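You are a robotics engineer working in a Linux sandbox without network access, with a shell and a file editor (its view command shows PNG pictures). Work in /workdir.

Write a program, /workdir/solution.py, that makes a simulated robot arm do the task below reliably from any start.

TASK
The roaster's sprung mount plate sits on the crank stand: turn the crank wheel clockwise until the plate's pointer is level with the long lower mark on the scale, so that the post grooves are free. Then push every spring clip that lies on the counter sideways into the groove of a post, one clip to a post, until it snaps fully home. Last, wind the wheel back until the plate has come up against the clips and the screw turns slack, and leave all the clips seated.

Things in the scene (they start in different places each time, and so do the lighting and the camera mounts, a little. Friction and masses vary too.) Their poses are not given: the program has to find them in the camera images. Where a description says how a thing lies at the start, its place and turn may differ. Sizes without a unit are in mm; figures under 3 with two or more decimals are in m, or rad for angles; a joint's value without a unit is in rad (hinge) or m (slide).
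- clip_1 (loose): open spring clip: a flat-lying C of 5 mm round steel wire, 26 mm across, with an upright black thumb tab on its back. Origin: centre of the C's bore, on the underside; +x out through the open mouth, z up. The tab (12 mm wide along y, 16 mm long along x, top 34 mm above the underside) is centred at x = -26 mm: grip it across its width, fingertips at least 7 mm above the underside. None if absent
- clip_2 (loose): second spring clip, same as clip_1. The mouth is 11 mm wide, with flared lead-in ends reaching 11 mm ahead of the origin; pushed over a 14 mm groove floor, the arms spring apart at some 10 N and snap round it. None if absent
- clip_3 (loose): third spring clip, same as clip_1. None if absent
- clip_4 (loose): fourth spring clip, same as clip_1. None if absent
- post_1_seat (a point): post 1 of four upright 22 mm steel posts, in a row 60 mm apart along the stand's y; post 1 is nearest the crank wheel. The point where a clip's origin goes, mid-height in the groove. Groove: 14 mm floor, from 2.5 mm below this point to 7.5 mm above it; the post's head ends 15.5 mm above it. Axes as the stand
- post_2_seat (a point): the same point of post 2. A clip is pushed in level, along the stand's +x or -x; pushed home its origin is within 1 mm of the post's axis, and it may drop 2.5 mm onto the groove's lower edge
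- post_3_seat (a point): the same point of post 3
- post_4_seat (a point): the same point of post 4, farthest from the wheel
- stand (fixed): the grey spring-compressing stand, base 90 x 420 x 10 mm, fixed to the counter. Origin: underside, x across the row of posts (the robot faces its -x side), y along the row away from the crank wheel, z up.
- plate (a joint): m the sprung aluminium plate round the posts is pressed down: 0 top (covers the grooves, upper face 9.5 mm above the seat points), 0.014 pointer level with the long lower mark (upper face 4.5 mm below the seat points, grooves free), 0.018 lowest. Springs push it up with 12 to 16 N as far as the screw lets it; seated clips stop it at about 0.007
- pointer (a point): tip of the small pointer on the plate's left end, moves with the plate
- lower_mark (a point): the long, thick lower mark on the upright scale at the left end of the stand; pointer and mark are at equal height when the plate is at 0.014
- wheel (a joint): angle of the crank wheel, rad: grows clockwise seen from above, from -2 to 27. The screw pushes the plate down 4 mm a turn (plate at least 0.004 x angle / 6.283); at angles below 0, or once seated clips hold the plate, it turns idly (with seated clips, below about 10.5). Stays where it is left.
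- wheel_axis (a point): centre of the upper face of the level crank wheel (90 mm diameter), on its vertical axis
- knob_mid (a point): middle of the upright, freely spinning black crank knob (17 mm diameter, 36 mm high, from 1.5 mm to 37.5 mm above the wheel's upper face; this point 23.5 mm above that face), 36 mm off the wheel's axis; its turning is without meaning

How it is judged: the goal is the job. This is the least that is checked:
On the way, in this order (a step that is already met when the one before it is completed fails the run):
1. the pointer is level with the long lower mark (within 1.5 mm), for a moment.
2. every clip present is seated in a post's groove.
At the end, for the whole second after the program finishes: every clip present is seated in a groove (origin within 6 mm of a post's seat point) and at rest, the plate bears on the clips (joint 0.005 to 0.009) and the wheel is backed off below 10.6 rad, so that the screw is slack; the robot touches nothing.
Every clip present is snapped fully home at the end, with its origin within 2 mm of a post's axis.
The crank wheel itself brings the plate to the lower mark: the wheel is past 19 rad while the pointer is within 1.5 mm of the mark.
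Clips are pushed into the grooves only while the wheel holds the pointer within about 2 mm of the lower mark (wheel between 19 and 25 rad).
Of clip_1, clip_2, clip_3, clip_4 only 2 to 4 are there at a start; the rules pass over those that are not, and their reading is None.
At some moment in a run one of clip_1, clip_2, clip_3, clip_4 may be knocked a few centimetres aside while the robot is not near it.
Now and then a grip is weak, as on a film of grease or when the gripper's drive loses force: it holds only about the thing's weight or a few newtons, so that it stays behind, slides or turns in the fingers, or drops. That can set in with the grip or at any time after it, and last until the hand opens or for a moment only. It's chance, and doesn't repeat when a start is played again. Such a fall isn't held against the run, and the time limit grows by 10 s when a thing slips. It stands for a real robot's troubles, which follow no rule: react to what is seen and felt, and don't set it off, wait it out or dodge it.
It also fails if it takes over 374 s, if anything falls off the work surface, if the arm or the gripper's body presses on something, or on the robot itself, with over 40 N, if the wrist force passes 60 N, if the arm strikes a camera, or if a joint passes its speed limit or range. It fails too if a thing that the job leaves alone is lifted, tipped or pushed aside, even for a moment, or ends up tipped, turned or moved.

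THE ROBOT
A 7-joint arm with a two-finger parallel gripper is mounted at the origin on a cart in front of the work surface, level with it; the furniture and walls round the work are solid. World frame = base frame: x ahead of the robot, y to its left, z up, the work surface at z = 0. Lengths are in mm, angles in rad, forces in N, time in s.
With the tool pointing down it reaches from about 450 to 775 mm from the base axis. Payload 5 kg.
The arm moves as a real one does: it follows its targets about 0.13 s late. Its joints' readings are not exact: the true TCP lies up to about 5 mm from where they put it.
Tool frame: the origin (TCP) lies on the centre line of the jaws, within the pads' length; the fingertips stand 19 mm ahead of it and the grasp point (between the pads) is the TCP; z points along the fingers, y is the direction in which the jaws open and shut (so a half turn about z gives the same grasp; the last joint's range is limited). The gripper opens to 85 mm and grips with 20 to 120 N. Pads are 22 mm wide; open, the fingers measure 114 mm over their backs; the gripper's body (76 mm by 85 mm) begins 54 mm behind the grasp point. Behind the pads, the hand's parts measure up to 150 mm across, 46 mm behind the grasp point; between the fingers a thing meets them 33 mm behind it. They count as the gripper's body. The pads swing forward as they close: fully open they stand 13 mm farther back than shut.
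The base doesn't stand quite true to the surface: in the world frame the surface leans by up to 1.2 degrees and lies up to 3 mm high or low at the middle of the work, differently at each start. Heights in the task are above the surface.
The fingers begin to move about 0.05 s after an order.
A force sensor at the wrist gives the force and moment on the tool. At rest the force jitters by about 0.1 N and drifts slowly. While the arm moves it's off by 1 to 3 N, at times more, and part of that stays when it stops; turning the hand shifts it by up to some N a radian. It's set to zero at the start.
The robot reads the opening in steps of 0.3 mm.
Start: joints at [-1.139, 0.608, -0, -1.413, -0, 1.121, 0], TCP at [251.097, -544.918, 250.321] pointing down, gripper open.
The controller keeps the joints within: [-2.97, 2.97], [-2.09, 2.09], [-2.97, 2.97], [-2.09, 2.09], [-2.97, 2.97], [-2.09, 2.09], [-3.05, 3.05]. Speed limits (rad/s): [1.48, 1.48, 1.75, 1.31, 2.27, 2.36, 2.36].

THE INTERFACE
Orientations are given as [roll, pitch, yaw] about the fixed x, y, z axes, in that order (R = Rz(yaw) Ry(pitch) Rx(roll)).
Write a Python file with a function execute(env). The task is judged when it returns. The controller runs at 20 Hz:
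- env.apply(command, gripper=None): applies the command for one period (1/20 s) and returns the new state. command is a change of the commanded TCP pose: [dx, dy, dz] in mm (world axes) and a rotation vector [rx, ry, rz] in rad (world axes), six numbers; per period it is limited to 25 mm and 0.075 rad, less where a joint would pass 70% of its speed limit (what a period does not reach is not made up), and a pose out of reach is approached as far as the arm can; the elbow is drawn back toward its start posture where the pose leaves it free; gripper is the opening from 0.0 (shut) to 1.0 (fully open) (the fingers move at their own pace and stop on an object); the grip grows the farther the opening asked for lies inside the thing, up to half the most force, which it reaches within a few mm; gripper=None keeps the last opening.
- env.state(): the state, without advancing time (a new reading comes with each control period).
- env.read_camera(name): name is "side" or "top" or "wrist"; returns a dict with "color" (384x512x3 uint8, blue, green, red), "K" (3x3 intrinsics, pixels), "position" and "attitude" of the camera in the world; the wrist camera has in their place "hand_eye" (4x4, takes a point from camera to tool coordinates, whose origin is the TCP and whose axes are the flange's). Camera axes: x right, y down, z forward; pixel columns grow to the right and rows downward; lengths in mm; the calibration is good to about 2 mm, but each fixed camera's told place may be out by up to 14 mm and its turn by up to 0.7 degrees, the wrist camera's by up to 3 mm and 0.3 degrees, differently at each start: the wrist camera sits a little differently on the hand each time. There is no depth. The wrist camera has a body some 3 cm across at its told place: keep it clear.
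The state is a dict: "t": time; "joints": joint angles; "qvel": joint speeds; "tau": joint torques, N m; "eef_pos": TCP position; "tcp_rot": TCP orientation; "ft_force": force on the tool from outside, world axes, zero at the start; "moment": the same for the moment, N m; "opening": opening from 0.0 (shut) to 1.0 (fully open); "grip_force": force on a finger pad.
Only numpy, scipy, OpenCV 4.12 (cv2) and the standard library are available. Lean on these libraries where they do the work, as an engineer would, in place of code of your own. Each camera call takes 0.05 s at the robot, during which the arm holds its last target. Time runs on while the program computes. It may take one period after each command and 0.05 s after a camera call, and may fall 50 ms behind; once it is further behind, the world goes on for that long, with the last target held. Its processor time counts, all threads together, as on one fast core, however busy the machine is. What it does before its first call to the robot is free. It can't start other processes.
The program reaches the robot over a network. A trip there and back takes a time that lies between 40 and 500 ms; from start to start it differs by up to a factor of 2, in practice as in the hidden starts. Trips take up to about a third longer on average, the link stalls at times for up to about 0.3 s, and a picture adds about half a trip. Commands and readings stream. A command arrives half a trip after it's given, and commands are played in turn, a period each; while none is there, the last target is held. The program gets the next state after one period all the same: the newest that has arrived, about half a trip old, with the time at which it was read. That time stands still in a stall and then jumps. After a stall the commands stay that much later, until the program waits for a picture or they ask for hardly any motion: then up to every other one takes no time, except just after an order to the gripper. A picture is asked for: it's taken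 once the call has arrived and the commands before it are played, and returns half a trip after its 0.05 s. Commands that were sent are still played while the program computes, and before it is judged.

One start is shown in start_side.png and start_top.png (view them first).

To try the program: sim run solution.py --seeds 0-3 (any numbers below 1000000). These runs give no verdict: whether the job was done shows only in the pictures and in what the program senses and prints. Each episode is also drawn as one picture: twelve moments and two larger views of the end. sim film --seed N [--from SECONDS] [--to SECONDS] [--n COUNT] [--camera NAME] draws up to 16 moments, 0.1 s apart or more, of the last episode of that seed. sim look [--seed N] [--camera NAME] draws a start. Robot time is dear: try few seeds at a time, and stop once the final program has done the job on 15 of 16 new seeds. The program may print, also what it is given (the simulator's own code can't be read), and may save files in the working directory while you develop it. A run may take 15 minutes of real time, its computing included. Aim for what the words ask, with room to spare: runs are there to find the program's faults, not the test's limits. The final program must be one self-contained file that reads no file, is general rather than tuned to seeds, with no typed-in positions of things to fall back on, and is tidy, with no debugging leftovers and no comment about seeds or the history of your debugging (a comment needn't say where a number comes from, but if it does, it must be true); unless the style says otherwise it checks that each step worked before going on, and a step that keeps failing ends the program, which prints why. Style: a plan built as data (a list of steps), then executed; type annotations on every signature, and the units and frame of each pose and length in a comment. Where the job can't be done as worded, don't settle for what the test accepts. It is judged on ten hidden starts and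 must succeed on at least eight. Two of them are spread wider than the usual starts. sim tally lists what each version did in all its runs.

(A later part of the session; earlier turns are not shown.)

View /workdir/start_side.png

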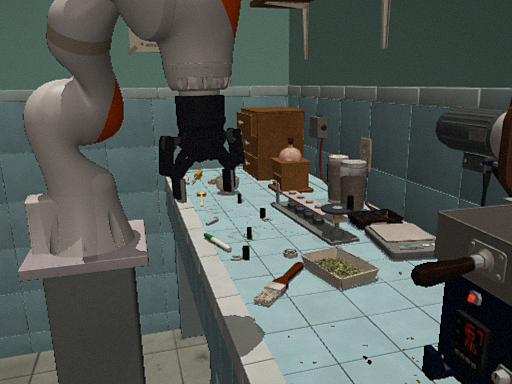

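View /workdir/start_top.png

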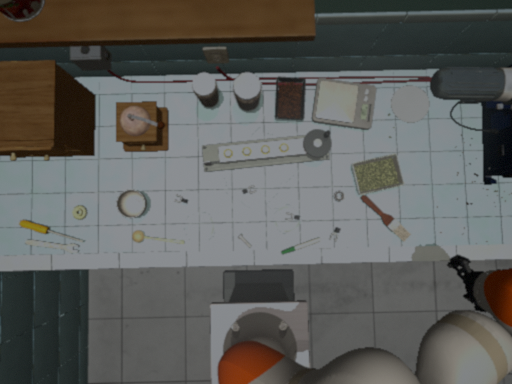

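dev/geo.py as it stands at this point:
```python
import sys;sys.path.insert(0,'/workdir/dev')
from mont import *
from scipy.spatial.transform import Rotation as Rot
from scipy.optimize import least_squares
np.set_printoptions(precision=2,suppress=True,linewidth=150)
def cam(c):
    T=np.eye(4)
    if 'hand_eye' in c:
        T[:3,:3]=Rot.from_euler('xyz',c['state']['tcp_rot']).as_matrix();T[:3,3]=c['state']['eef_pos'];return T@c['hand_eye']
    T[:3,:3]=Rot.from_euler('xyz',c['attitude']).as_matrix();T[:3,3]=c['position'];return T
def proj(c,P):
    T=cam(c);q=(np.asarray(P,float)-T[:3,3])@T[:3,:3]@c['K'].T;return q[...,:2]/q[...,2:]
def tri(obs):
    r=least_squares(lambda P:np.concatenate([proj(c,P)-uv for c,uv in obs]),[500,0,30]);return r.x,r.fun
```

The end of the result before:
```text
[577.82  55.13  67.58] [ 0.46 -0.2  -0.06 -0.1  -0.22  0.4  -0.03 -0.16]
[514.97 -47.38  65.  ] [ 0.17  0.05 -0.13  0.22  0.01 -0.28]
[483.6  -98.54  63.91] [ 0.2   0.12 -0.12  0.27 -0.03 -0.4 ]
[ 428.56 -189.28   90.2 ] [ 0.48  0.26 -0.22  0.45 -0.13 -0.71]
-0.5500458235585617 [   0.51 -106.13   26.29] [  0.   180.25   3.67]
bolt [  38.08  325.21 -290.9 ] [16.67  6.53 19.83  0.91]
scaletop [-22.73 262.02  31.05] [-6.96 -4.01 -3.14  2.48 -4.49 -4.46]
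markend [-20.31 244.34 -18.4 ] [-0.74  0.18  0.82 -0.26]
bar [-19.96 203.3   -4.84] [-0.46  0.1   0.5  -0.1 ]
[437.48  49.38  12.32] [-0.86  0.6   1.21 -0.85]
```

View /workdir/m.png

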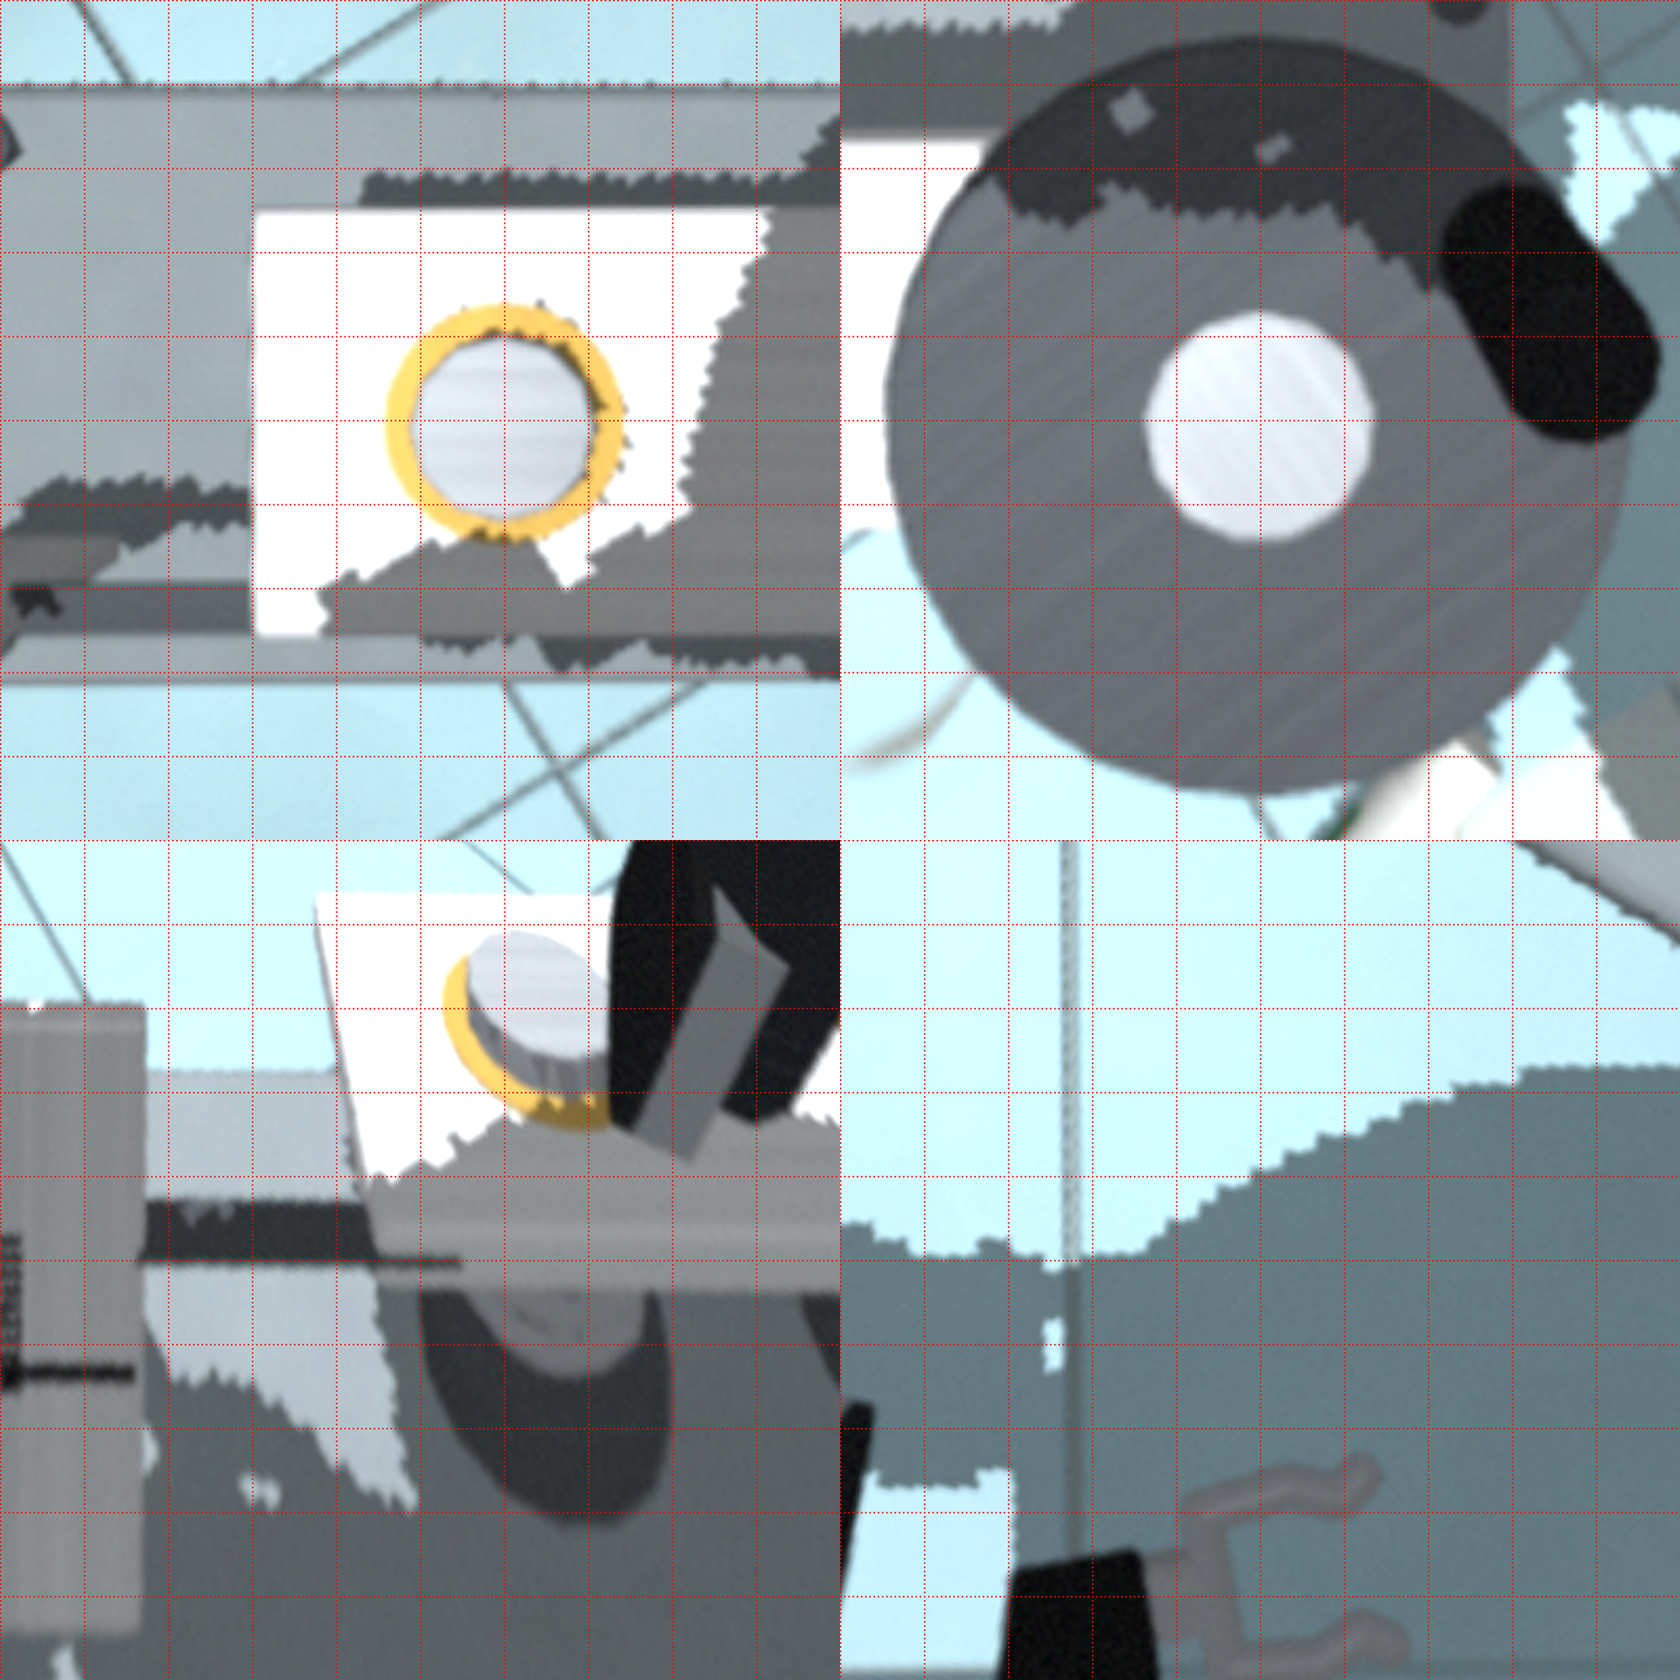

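```bash
cd /workdir; cat > dev/top.py <<'E'
def camT(c):
    T=np.eye(4);T[:3,:3]=Rot.from_euler('xyz',c['attitude']).as_matrix();T[:3,3]=c['position'];return T
def projT(c,P):
    T=camT(c);q=(np.asarray(P,float)-T[:3,3])@T[:3,:3]@c['K'].T;return q[...,:2]/q[...,2:]
def plan(c,z):
    x,y=np.meshgrid(np.arange(330,860,2.),np.arange(-480,480,2.),indexing='ij');P=np.dstack([x,y,x*0+z])
    return cv2.remap(c['color'].astype('f4'),projT(c,P).astype('f4'),None,cv2.INTER_LINEAR),P
def ann(a,b):
    r=np.hypot(*np.mgrid[-30:31,-30:31])*2;k=((r>=a)&(r<b)).astype('f4');return k/k.sum()
def find_stand(c):
    im,P=plan(c,65);b,g,r=cv2.split(im);y=np.clip((r-b)/(r+b+10),-.05,.25)
    f=lambda m,a,b:cv2.filter2D(m,-1,ann(a,b))
    ring=f(y,10,15)-np.maximum(f(y,0,7),f(y,18,24))
    im,_=plan(c,90);l=np.log(im.mean(2)+5);wheel=np.clip(f(l,0,10)-f(l,18,40),0,.5)
    best=(-9,)
    for yaw in np.radians(np.arange(-75,75,1.)):
        sh=lambda m,d:cv2.warpAffine(m,np.array([[1,0,-d*np.cos(yaw)/2],[0,1,d*np.sin(yaw)/2]]),m.shape[::-1])
        s=sum(sh(ring,d) for d in (0,60,120,180))+.3*sh(wheel,-106)
        i=np.unravel_index(s.argmax(),s.shape)
        if s[i]>best[0]:best=(s[i],P[i],yaw)
    return best
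def find_clips(c,p1,yaw):
    im,P=plan(c,20);v=im.max(2);bg=cv2.medianBlur(v.astype('u1'),31).astype('f4')
    n,lab,st,cen=cv2.connectedComponentsWithStats((v<.45*bg).astype('u1'));out=[]
    for k in range(1,n):
        m=lab==k;p=P[m].mean(0);d=p-p1;sx=d[0]*np.cos(yaw)+d[1]*np.sin(yaw);sy=-d[0]*np.sin(yaw)+d[1]*np.cos(yaw)
        if 15<st[k,4]<250 and not(abs(sx)<55 and -165<sy<280) and 400<np.hypot(*p[:2])<800 and (v/bg)[m].min()<.25: out.append((p,st[k,4],(v/bg)[m].min()))
    return out
E
cat dev/base.py dev/top.py > dev/e2.py; cat >> dev/e2.py <<'E'
import time
def execute(env):
    a=Arm(env); a.shot('top'); s,p1,yaw=find_stand(a.shots[0]); cl=find_clips(a.shots[0],p1,yaw); print(s,p1,yaw,cl)
    p1=p1*[1,1,0]
    ex=np.array([np.cos(yaw),np.sin(yaw),0]); ey=np.array([-ex[1],ex[0],0]); ez=np.array([0,0,1.])
    a.move([520,-250,260],yaw)
    a.move(p1-106*ey+175*ez-35*ex,yaw); a.shot()
    a.move(p1+30*ey+150*ez-45*ex); a.shot()
    a.move(p1+150*ey+150*ez-45*ex); a.shot()
    t=p1+217*ey-25*ex; az=np.arctan2(t[1],t[0]); d=(yaw+np.pi-az+np.pi)%(2*np.pi)-np.pi; y2=az+np.clip(d,-2.7,2.7)
    e2=np.array([np.cos(y2),np.sin(y2),0])
    a.move(t+76*e2+150*ez,y2);a.move(t+76*e2+120*ez,y2); a.shot()
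    a.move(t+70*e2+120*ez,y2,tilt=-.15); a.shot()
    a.move(t+76*e2+150*ez,y2)
    for p,_,_ in sorted(cl,key=lambda c:np.hypot(c[0][0]-520,c[0][1]))[:2]:
        a.move([p[0]-20,p[1],150],0,v=150); a.shot()
        a.move([p[0],p[1],90],0); a.shot(); a.move([p[0],p[1],150],0)
    a.save('/workdir/data/e2_%d.pkl'%int(abs(p1[0])+abs(p1[1])))
E
sim run dev/e2.py --seeds 3-5; ls data
```

```text
seed 3: ran (25.96 s, 0.43 s of it while the program computed)
  peaks (forces smoothed over 0.04 s; joint_speed as a share of its limit): {'wrist_N': 2.86, 'joint_speed': 0.39}
  printed:
    0 top 0.72 [ 251.1 -544.9  250.3] [-0.01  0.   -0.  ] [-1.14  0.61 -0.   -1.41  0.    1.12  0.  ] [-0.1  0.  -0.1]
    0.5908297 [ 608. -106.   65.] 0.08726646259971647 [(array([ 762.59770115, -167.56321839,   20.        ]), np.int32(87), np.float32(0.15231481)), (array([763.25      , -88.61111111,  20.        ]), np.int32(72), np.float32(0.20015286))]
    1 wrist 4.64 [ 582.4 -214.6  175. ] [-0.    0.01  0.  ] [-0.46  0.75  0.16 -1.4  -0.13  1.01 -0.35] [-1.  -0.3 -0.2]
    2 wrist 6.21 [560.6 -80.  150. ] [-0.    0.01  0.  ] [-0.22  0.67  0.12 -1.6  -0.09  0.87 -0.16] [-0.2 -0.3 -0.6]
    3 wrist 7.76 [550.1  39.5 150. ] [-0.01  0.   -0.  ] [ 0.01  0.65  0.09 -1.65 -0.07  0.85  0.04] [-0.4 -0.4 -0.6]
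    4 wrist 13.07 [490.6 127.  120. ] [-0.01  0.01  0.01] [ 0.03  0.64  0.29 -1.8  -0.25  0.73 -2.43] [-0.6 -0.5 -0.6]
    5 wrist 14.28 [496.4 125.5 120. ] [-0.    0.01  0.  ] [ 0.17  0.58  0.16 -1.9  -0.31  0.56 -2.34] [-0.4 -0.3 -0.4]
    6 wrist 19.84 [743.2 -88.6 150. ] [-0.01 -0.02  0.  ] [-0.04  1.08 -0.21 -0.82  0.19  1.25 -0.2 ] [-0.3 -0.2 -0.3]
    7 wrist 21.09 [763.2 -88.6  90. ] [-0.01 -0.01  0.  ] [-0.07  1.21 -0.15 -0.71  0.15  1.22 -0.17] [-0.5 -0.4 -0.5]
    8 wrist 22.81 [ 742.6 -167.6  150. ] [-0.   -0.01  0.  ] [-0.19  1.12 -0.09 -0.74  0.08  1.28 -0.25] [-0.3 -0.1 -0.5]
    9 wrist 24.03 [ 762.6 -167.6   90. ] [-0.01  0.    0.01] [-0.2   1.26 -0.06 -0.62  0.06  1.27 -0.24] [-0.6  0.1 -0.2]
seed 4: ran (30.23 s, 0.47 s of it while the program computed)
  peaks (forces smoothed over 0.04 s; joint_speed as a share of its limit): {'wrist_N': 2.97, 'joint_speed': 0.61}
  printed:
    0 top 0.89 [ 251.1 -544.9  250.3] [0.01 0.   0.  ] [-1.14  0.61 -0.   -1.41  0.    1.12  0.  ] [-0.1  0.1 -0.1]
    0.5190445 [614.  52.  65.] 0.3141592653589793 [(array([427.11111111, 262.81481481,  20.        ]), np.int32(27), np.float32(0.18295455)), (array([ 529.25925926, -153.7037037 ,   20.        ]), np.int32(27), np.float32(0.23581289)), (array([ 773.36486486, -153.62162162,   20.        ]), np.int32(148), np.float32(0.15160124)), (array([749.66666667, -74.2       ,  20.        ]), np.int32(60), np.float32(0.17950869))]
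    1 wrist 5.78 [613.5 -59.6 175. ] [-0.    0.02  0.  ] [-0.2   0.74  0.16 -1.41 -0.13  1.   -0.32] [1.2 0.2 0.1]
    2 wrist 7.6 [561.9  66.6 150. ] [-0.01  0.01  0.  ] [ 0.04  0.67  0.11 -1.6  -0.09  0.87 -0.13] [ 1.7 -0.   0.1]
    3 wrist 9.37 [524.8 180.8 150. ] [-0.02  0.01 -0.01] [ 0.27  0.65  0.09 -1.64 -0.07  0.85  0.07] [ 1.1 -0.2  0.2]
    4 wrist 14.9 [447.1 250.3 120. ] [-0.03  0.05  0.01] [ 0.29  0.65  0.29 -1.79 -0.25  0.74 -2.43] [1.  1.3 0.1]
    5 wrist 16.34 [453.2 250.3 120. ] [-0.  0.  0.] [ 0.43  0.59  0.15 -1.88 -0.3   0.56 -2.35] [ 0.2  1.  -0. ]
    6 wrist 22.37 [ 509.2 -153.7  150. ] [-0.01 -0.03  0.01] [-0.06  0.63 -0.32 -1.72  0.25  0.83 -0.49] [1.4 0.3 0.2]
    7 wrist 23.79 [ 529.3 -153.7   90. ] [-0.01 -0.03  0.01] [-0.13  0.76 -0.22 -1.67  0.22  0.74 -0.45] [ 0.7 -0.4  0.1]
    8 wrist 26.7 [729.7 -74.3 150. ] [-0.01 -0.05  0.  ] [-0.06  1.03 -0.1  -0.91  0.09  1.2  -0.14] [ 0.9 -0.1 -0.5]
    9 wrist 28.13 [749.7 -74.2  90. ] [-0.01 -0.04 -0.  ] [-0.07  1.16 -0.07 -0.81  0.07  1.17 -0.13] [ 0.9 -0.3  0.1]
seed 5: ran (23.51 s, 0.44 s of it while the program computed)
  peaks (forces smoothed over 0.04 s; joint_speed as a share of its limit): {'wrist_N': 2.89, 'joint_speed': 0.38}
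  printed:
    0 top 0.82 [ 251.1 -544.9  250.3] [-0. -0. -0.] [-1.14  0.61 -0.   -1.41 -0.    1.12 -0.  ] [ 0.1 -0.2 -0.1]
    0.5118538 [564. -66.  65.] 0.06981317007977318 [(array([ 467.10344828, -168.75862069,   20.        ]), np.int32(29), np.float32(0.2314394))]
    1 wrist 4.78 [ 536.5 -174.2  175. ] [0.   0.01 0.  ] [-0.44  0.64  0.17 -1.6  -0.13  0.92 -0.29] [ 0.1 -0.7  0.6]
    2 wrist 6.38 [517.  -39.2 150. ] [-0.01  0.    0.  ] [-0.17  0.59  0.13 -1.76 -0.1   0.8  -0.07] [ 0.1 -0.5 -0.1]
    3 wrist 7.88 [508.6  80.5 150. ] [-0.01  0.01 -0.  ] [ 0.08  0.58  0.1  -1.77 -0.08  0.79  0.15] [ 0.  -0.5 -0. ]
    4 wrist 13.4 [449.  161.2 120. ] [-0.    0.02  0.01] [ 0.07  0.6   0.35 -1.9  -0.3   0.7  -2.38] [ 0.9 -0.9 -0.2]
    5 wrist 14.65 [454.9 160.2 120. ] [-0.01 -0.    0.  ] [ 0.21  0.54  0.21 -1.99 -0.37  0.52 -2.27] [ 0.8 -0.6 -0.2]
    6 wrist 20.28 [ 447.1 -168.8  150. ] [-0.01 -0.01  0.  ] [-0.11  0.54 -0.32 -1.88  0.24  0.76 -0.56] [-0.2 -0.7  0.2]
    7 wrist 21.53 [ 467.1 -168.8   90. ] [-0.01 -0.01  0.  ] [-0.16  0.68 -0.24 -1.84  0.24  0.65 -0.54] [ 0.3 -0.7  0.5]
seed 3 drawn, picture: /workdir/pics/film_5_3.png
seed 4 drawn, picture: /workdir/pics/film_5_4.png
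seed 5 drawn, picture: /workdir/pics/film_5_5.png
3 run
e1.pkl
e2_630.pkl
e2_666.pkl
e2_714.pkl
```

```bash
cd /workdir; cat > dev/g3.py <<'E'
from geo import *
def ch(i):
    b,g,r=cv2.split(cv2.GaussianBlur(i.astype('f4'),(0,0),.6));return cv2.cvtColor(np.clip(128+(r-b)/(r+b+10)*500,0,255).astype('u1'),cv2.COLOR_GRAY2BGR)
ims=[]
for f in (714,666,630):
    sh=pickle.load(open(f'data/e2_{f}.pkl','rb'))[0]
    for i in (1,3,4,7): ims.append(sh[i]['color'])
    for i in (1,3,4,7): ims.append(ch(sh[i]['color']))
mont(ims,4,.9)
E
python3 dev/g3.py
```

View /workdir/m.png

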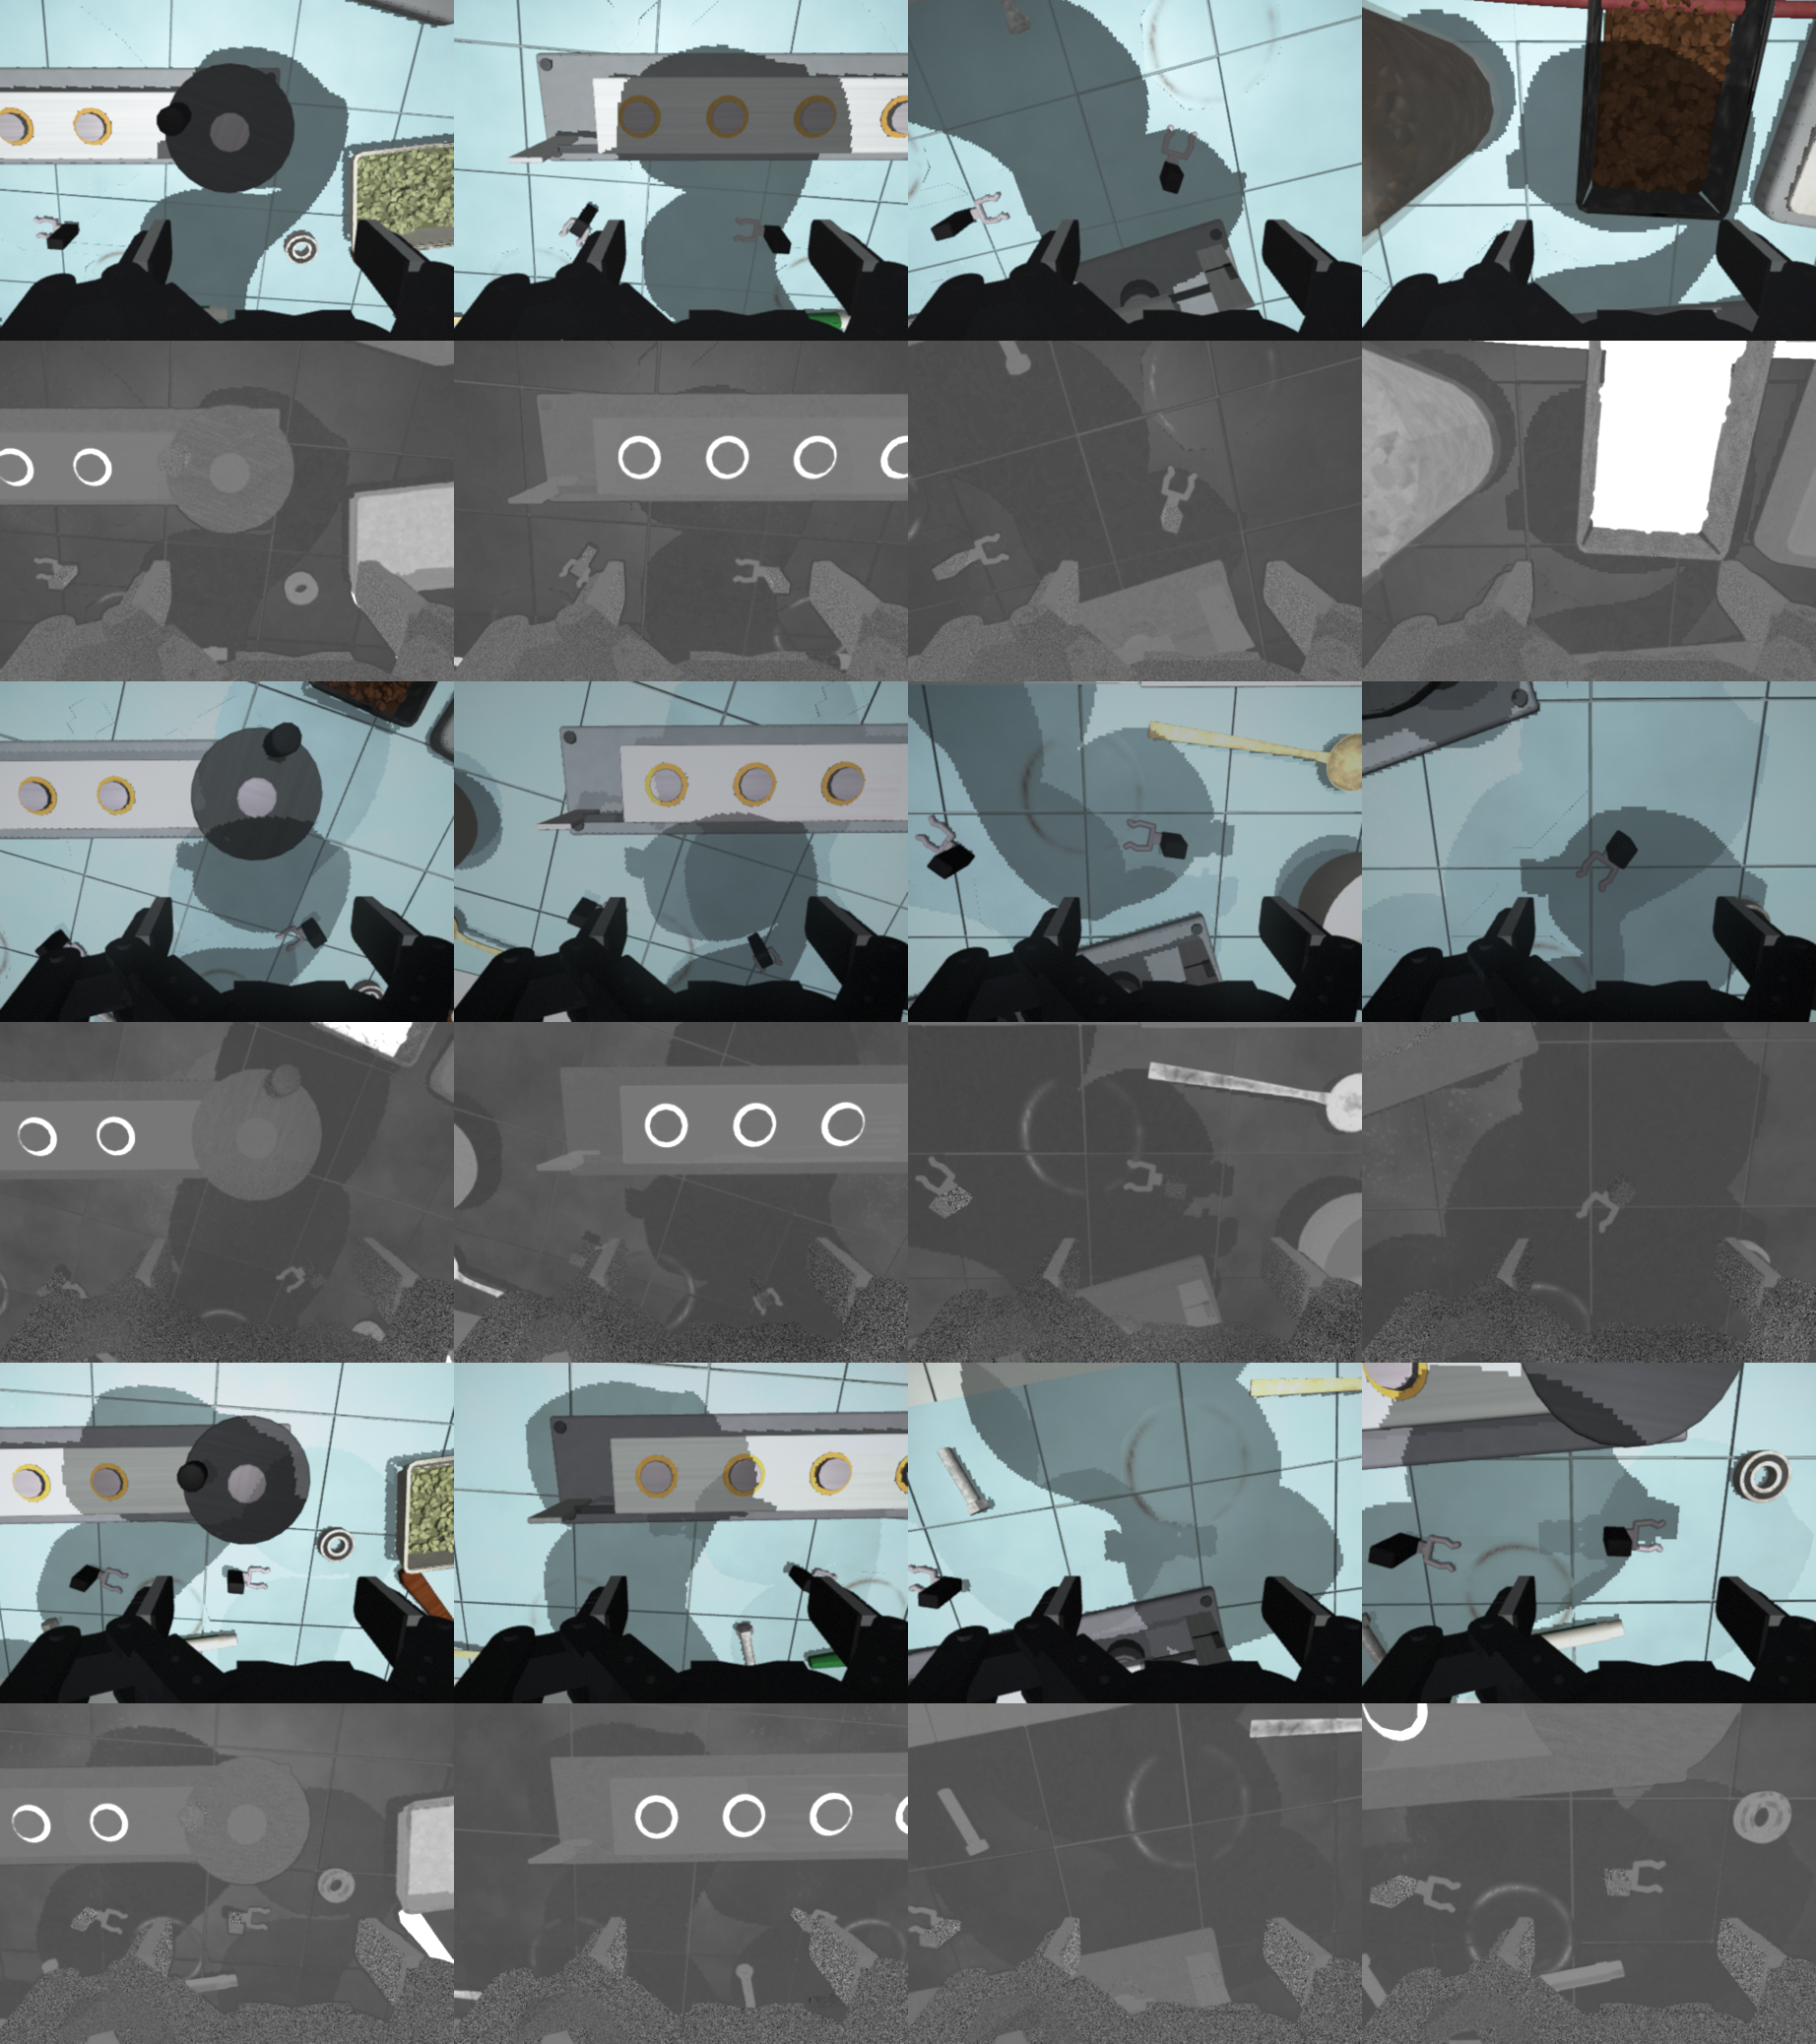

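```bash
cd /workdir; cat > dev/g4.py <<'E'
from geo import *
ims=[]
for f in (714,666,630):
    sh=pickle.load(open(f'data/e2_{f}.pkl','rb'))[0]
    for i in (4,5): ims.append(np.clip(sh[i]['color'][234:,200:420]*2.,0,255).astype('u1'))
mont(ims,2,4)
E
python3 dev/g4.py
```

View /workdir/m.png

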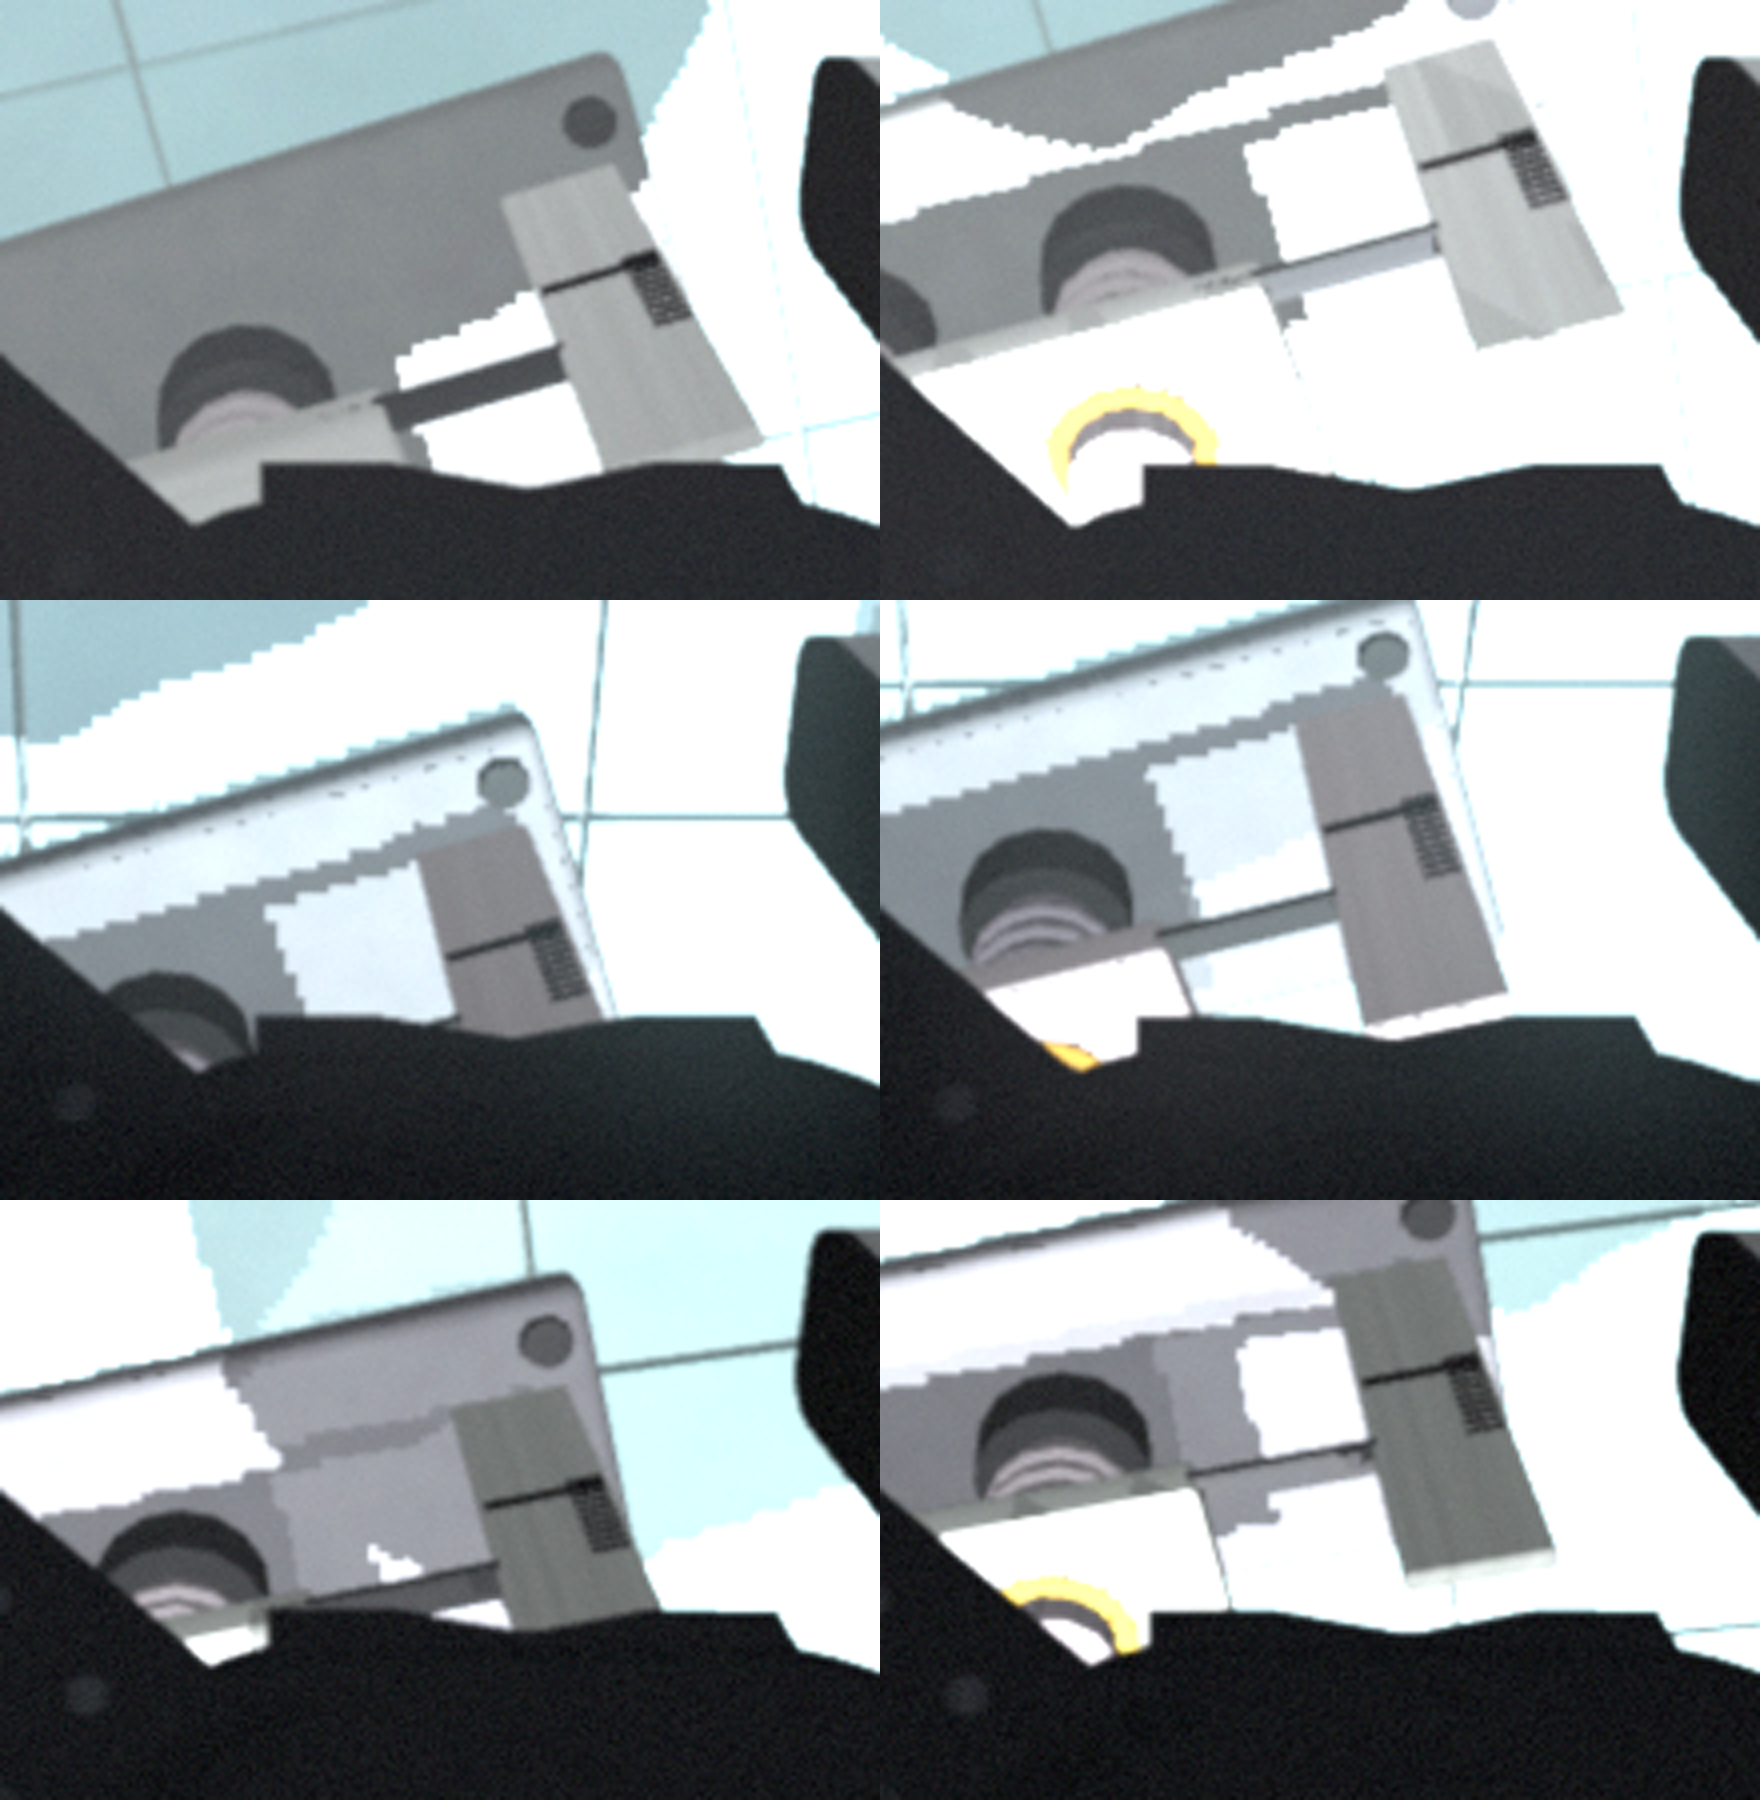

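```bash
cd /workdir; cat > dev/g5.py <<'E'
from geo import *
ims=[]
for f in ('e1','e2_714','e2_666','e2_630'):
    sh=[s for s in pickle.load(open(f'data/{f}.pkl','rb'))[0] if 'hand_eye' in s]
    c=sh[0];im=np.max([s['color'] for s in sh[:3]],0);H=c['hand_eye'];print(H[:3,3],Rot.from_matrix(H[:3,:3]).as_euler('xyz',degrees=True),c['K'][[0,0,1],[0,2,2]])
    im=cv2.resize(im[230:350],None,fx=5,fy=5,interpolation=cv2.INTER_CUBIC)
    for y in (-42.5,42.5):
        P=np.array([[11,y,-31],[11,y,6],[-11,y,6],[11,y,6],[11,y*50/42.5,6]]);q=(P-H[:3,3])@H[:3,:3]@c['K'].T;q=q[:,:2]/q[:,2:]
        cv2.polylines(im,[np.int32((q-[0,230]+.5)*5)],False,(0,0,255))
    ims.append(np.hstack([im[:,750:1100],im[:,1900:2400]]))
mont(ims,2,1)
E
python3 dev/g5.py; cp m.png m1.png
cat > dev/g6.py <<'E'
from geo import *
sh=pickle.load(open('data/e1.pkl','rb'))[0]
c=sh[12]
def at(uv,z):
    T=cam(c);d=T[:3,:3]@np.linalg.solve(c['K'],[*uv,1]);return T[:3,3]+d*(z-T[2,3])/d[2]
g=lambda x,y:(170+(x-800+.5)/4-.5,200+(y-640+.5)/4-.5)
for z in (0,2.5,5):
  pts=np.array([at(g(*p),z) for p in [(1178,868),(1228,975),(1297,810),(1345,932),(1243,832),(1292,960),(1278,836),(1322,926)]])
  ex=(pts[2]+pts[3]-pts[0]-pts[1]);ex/=np.linalg.norm(ex);ey=np.cross([0,0,1],ex);R=np.array([ex,ey]).T
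  O=(pts[0]+pts[1])/2
  print(z,((pts-O)@R).ravel(), [(at(g(*p),z+31.5)-O)@R for p in [(1085,1127),(1193,1081)]])
u,v=np.meshgrid(np.arange(-35,35,1/16),np.arange(-25,25,1/16))
m=proj(c,O-[0,0,2.5]+u[...,None]*ex+v[...,None]*ey).astype('f4')
b,gg,r=cv2.split(cv2.GaussianBlur(c['color'].astype('f4'),(0,0),.6))
im=cv2.cvtColor(np.clip(200+cv2.remap((r-b)/(r+b+10),m,None,cv2.INTER_CUBIC)*1200,0,255).astype('u1'),8)
im[::80,::2]=(0,0,255);im[::2,::80]=(0,0,255);cv2.imwrite('m.png',im)
E
python3 dev/g6.py
```

View /workdir/m1.png

View /workdir/m.png

```text
[  67.86  -16.76 -123.4 ] [-15.58   0.04  89.98] [343.32 252.83 192.84]
[  67.86  -16.76 -123.39] [-15.58   0.04  89.98] [343.32 252.83 192.84]
[  67.86  -16.76 -123.39] [-15.58   0.04  89.98] [343.32 252.83 192.84]
[  67.86  -16.76 -123.39] [-15.58   0.04  89.98] [343.32 252.83 192.84]
0 [ -0.31   9.38   0.31  -9.38  19.4   10.43  19.21 -10.43  10.7   10.58  10.14 -11.22  15.31   7.85  16.31  -8.08] [array([-23.58,  -6.02]), array([-8.57, -6.07])]
2.5 [ -0.31   9.26   0.31  -9.26  19.16  10.3   18.96 -10.3   10.56  10.44  10.01 -11.08  15.11   7.75  16.1   -7.97] [array([-23.21,  -5.73]), array([-8.43, -5.78])]
5 [ -0.3    9.14   0.3   -9.14  18.91  10.17  18.71 -10.17  10.42  10.3    9.88 -10.94  14.91   7.65  15.9   -7.87] [array([-22.84,  -5.43]), array([-8.29, -5.48])]
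```

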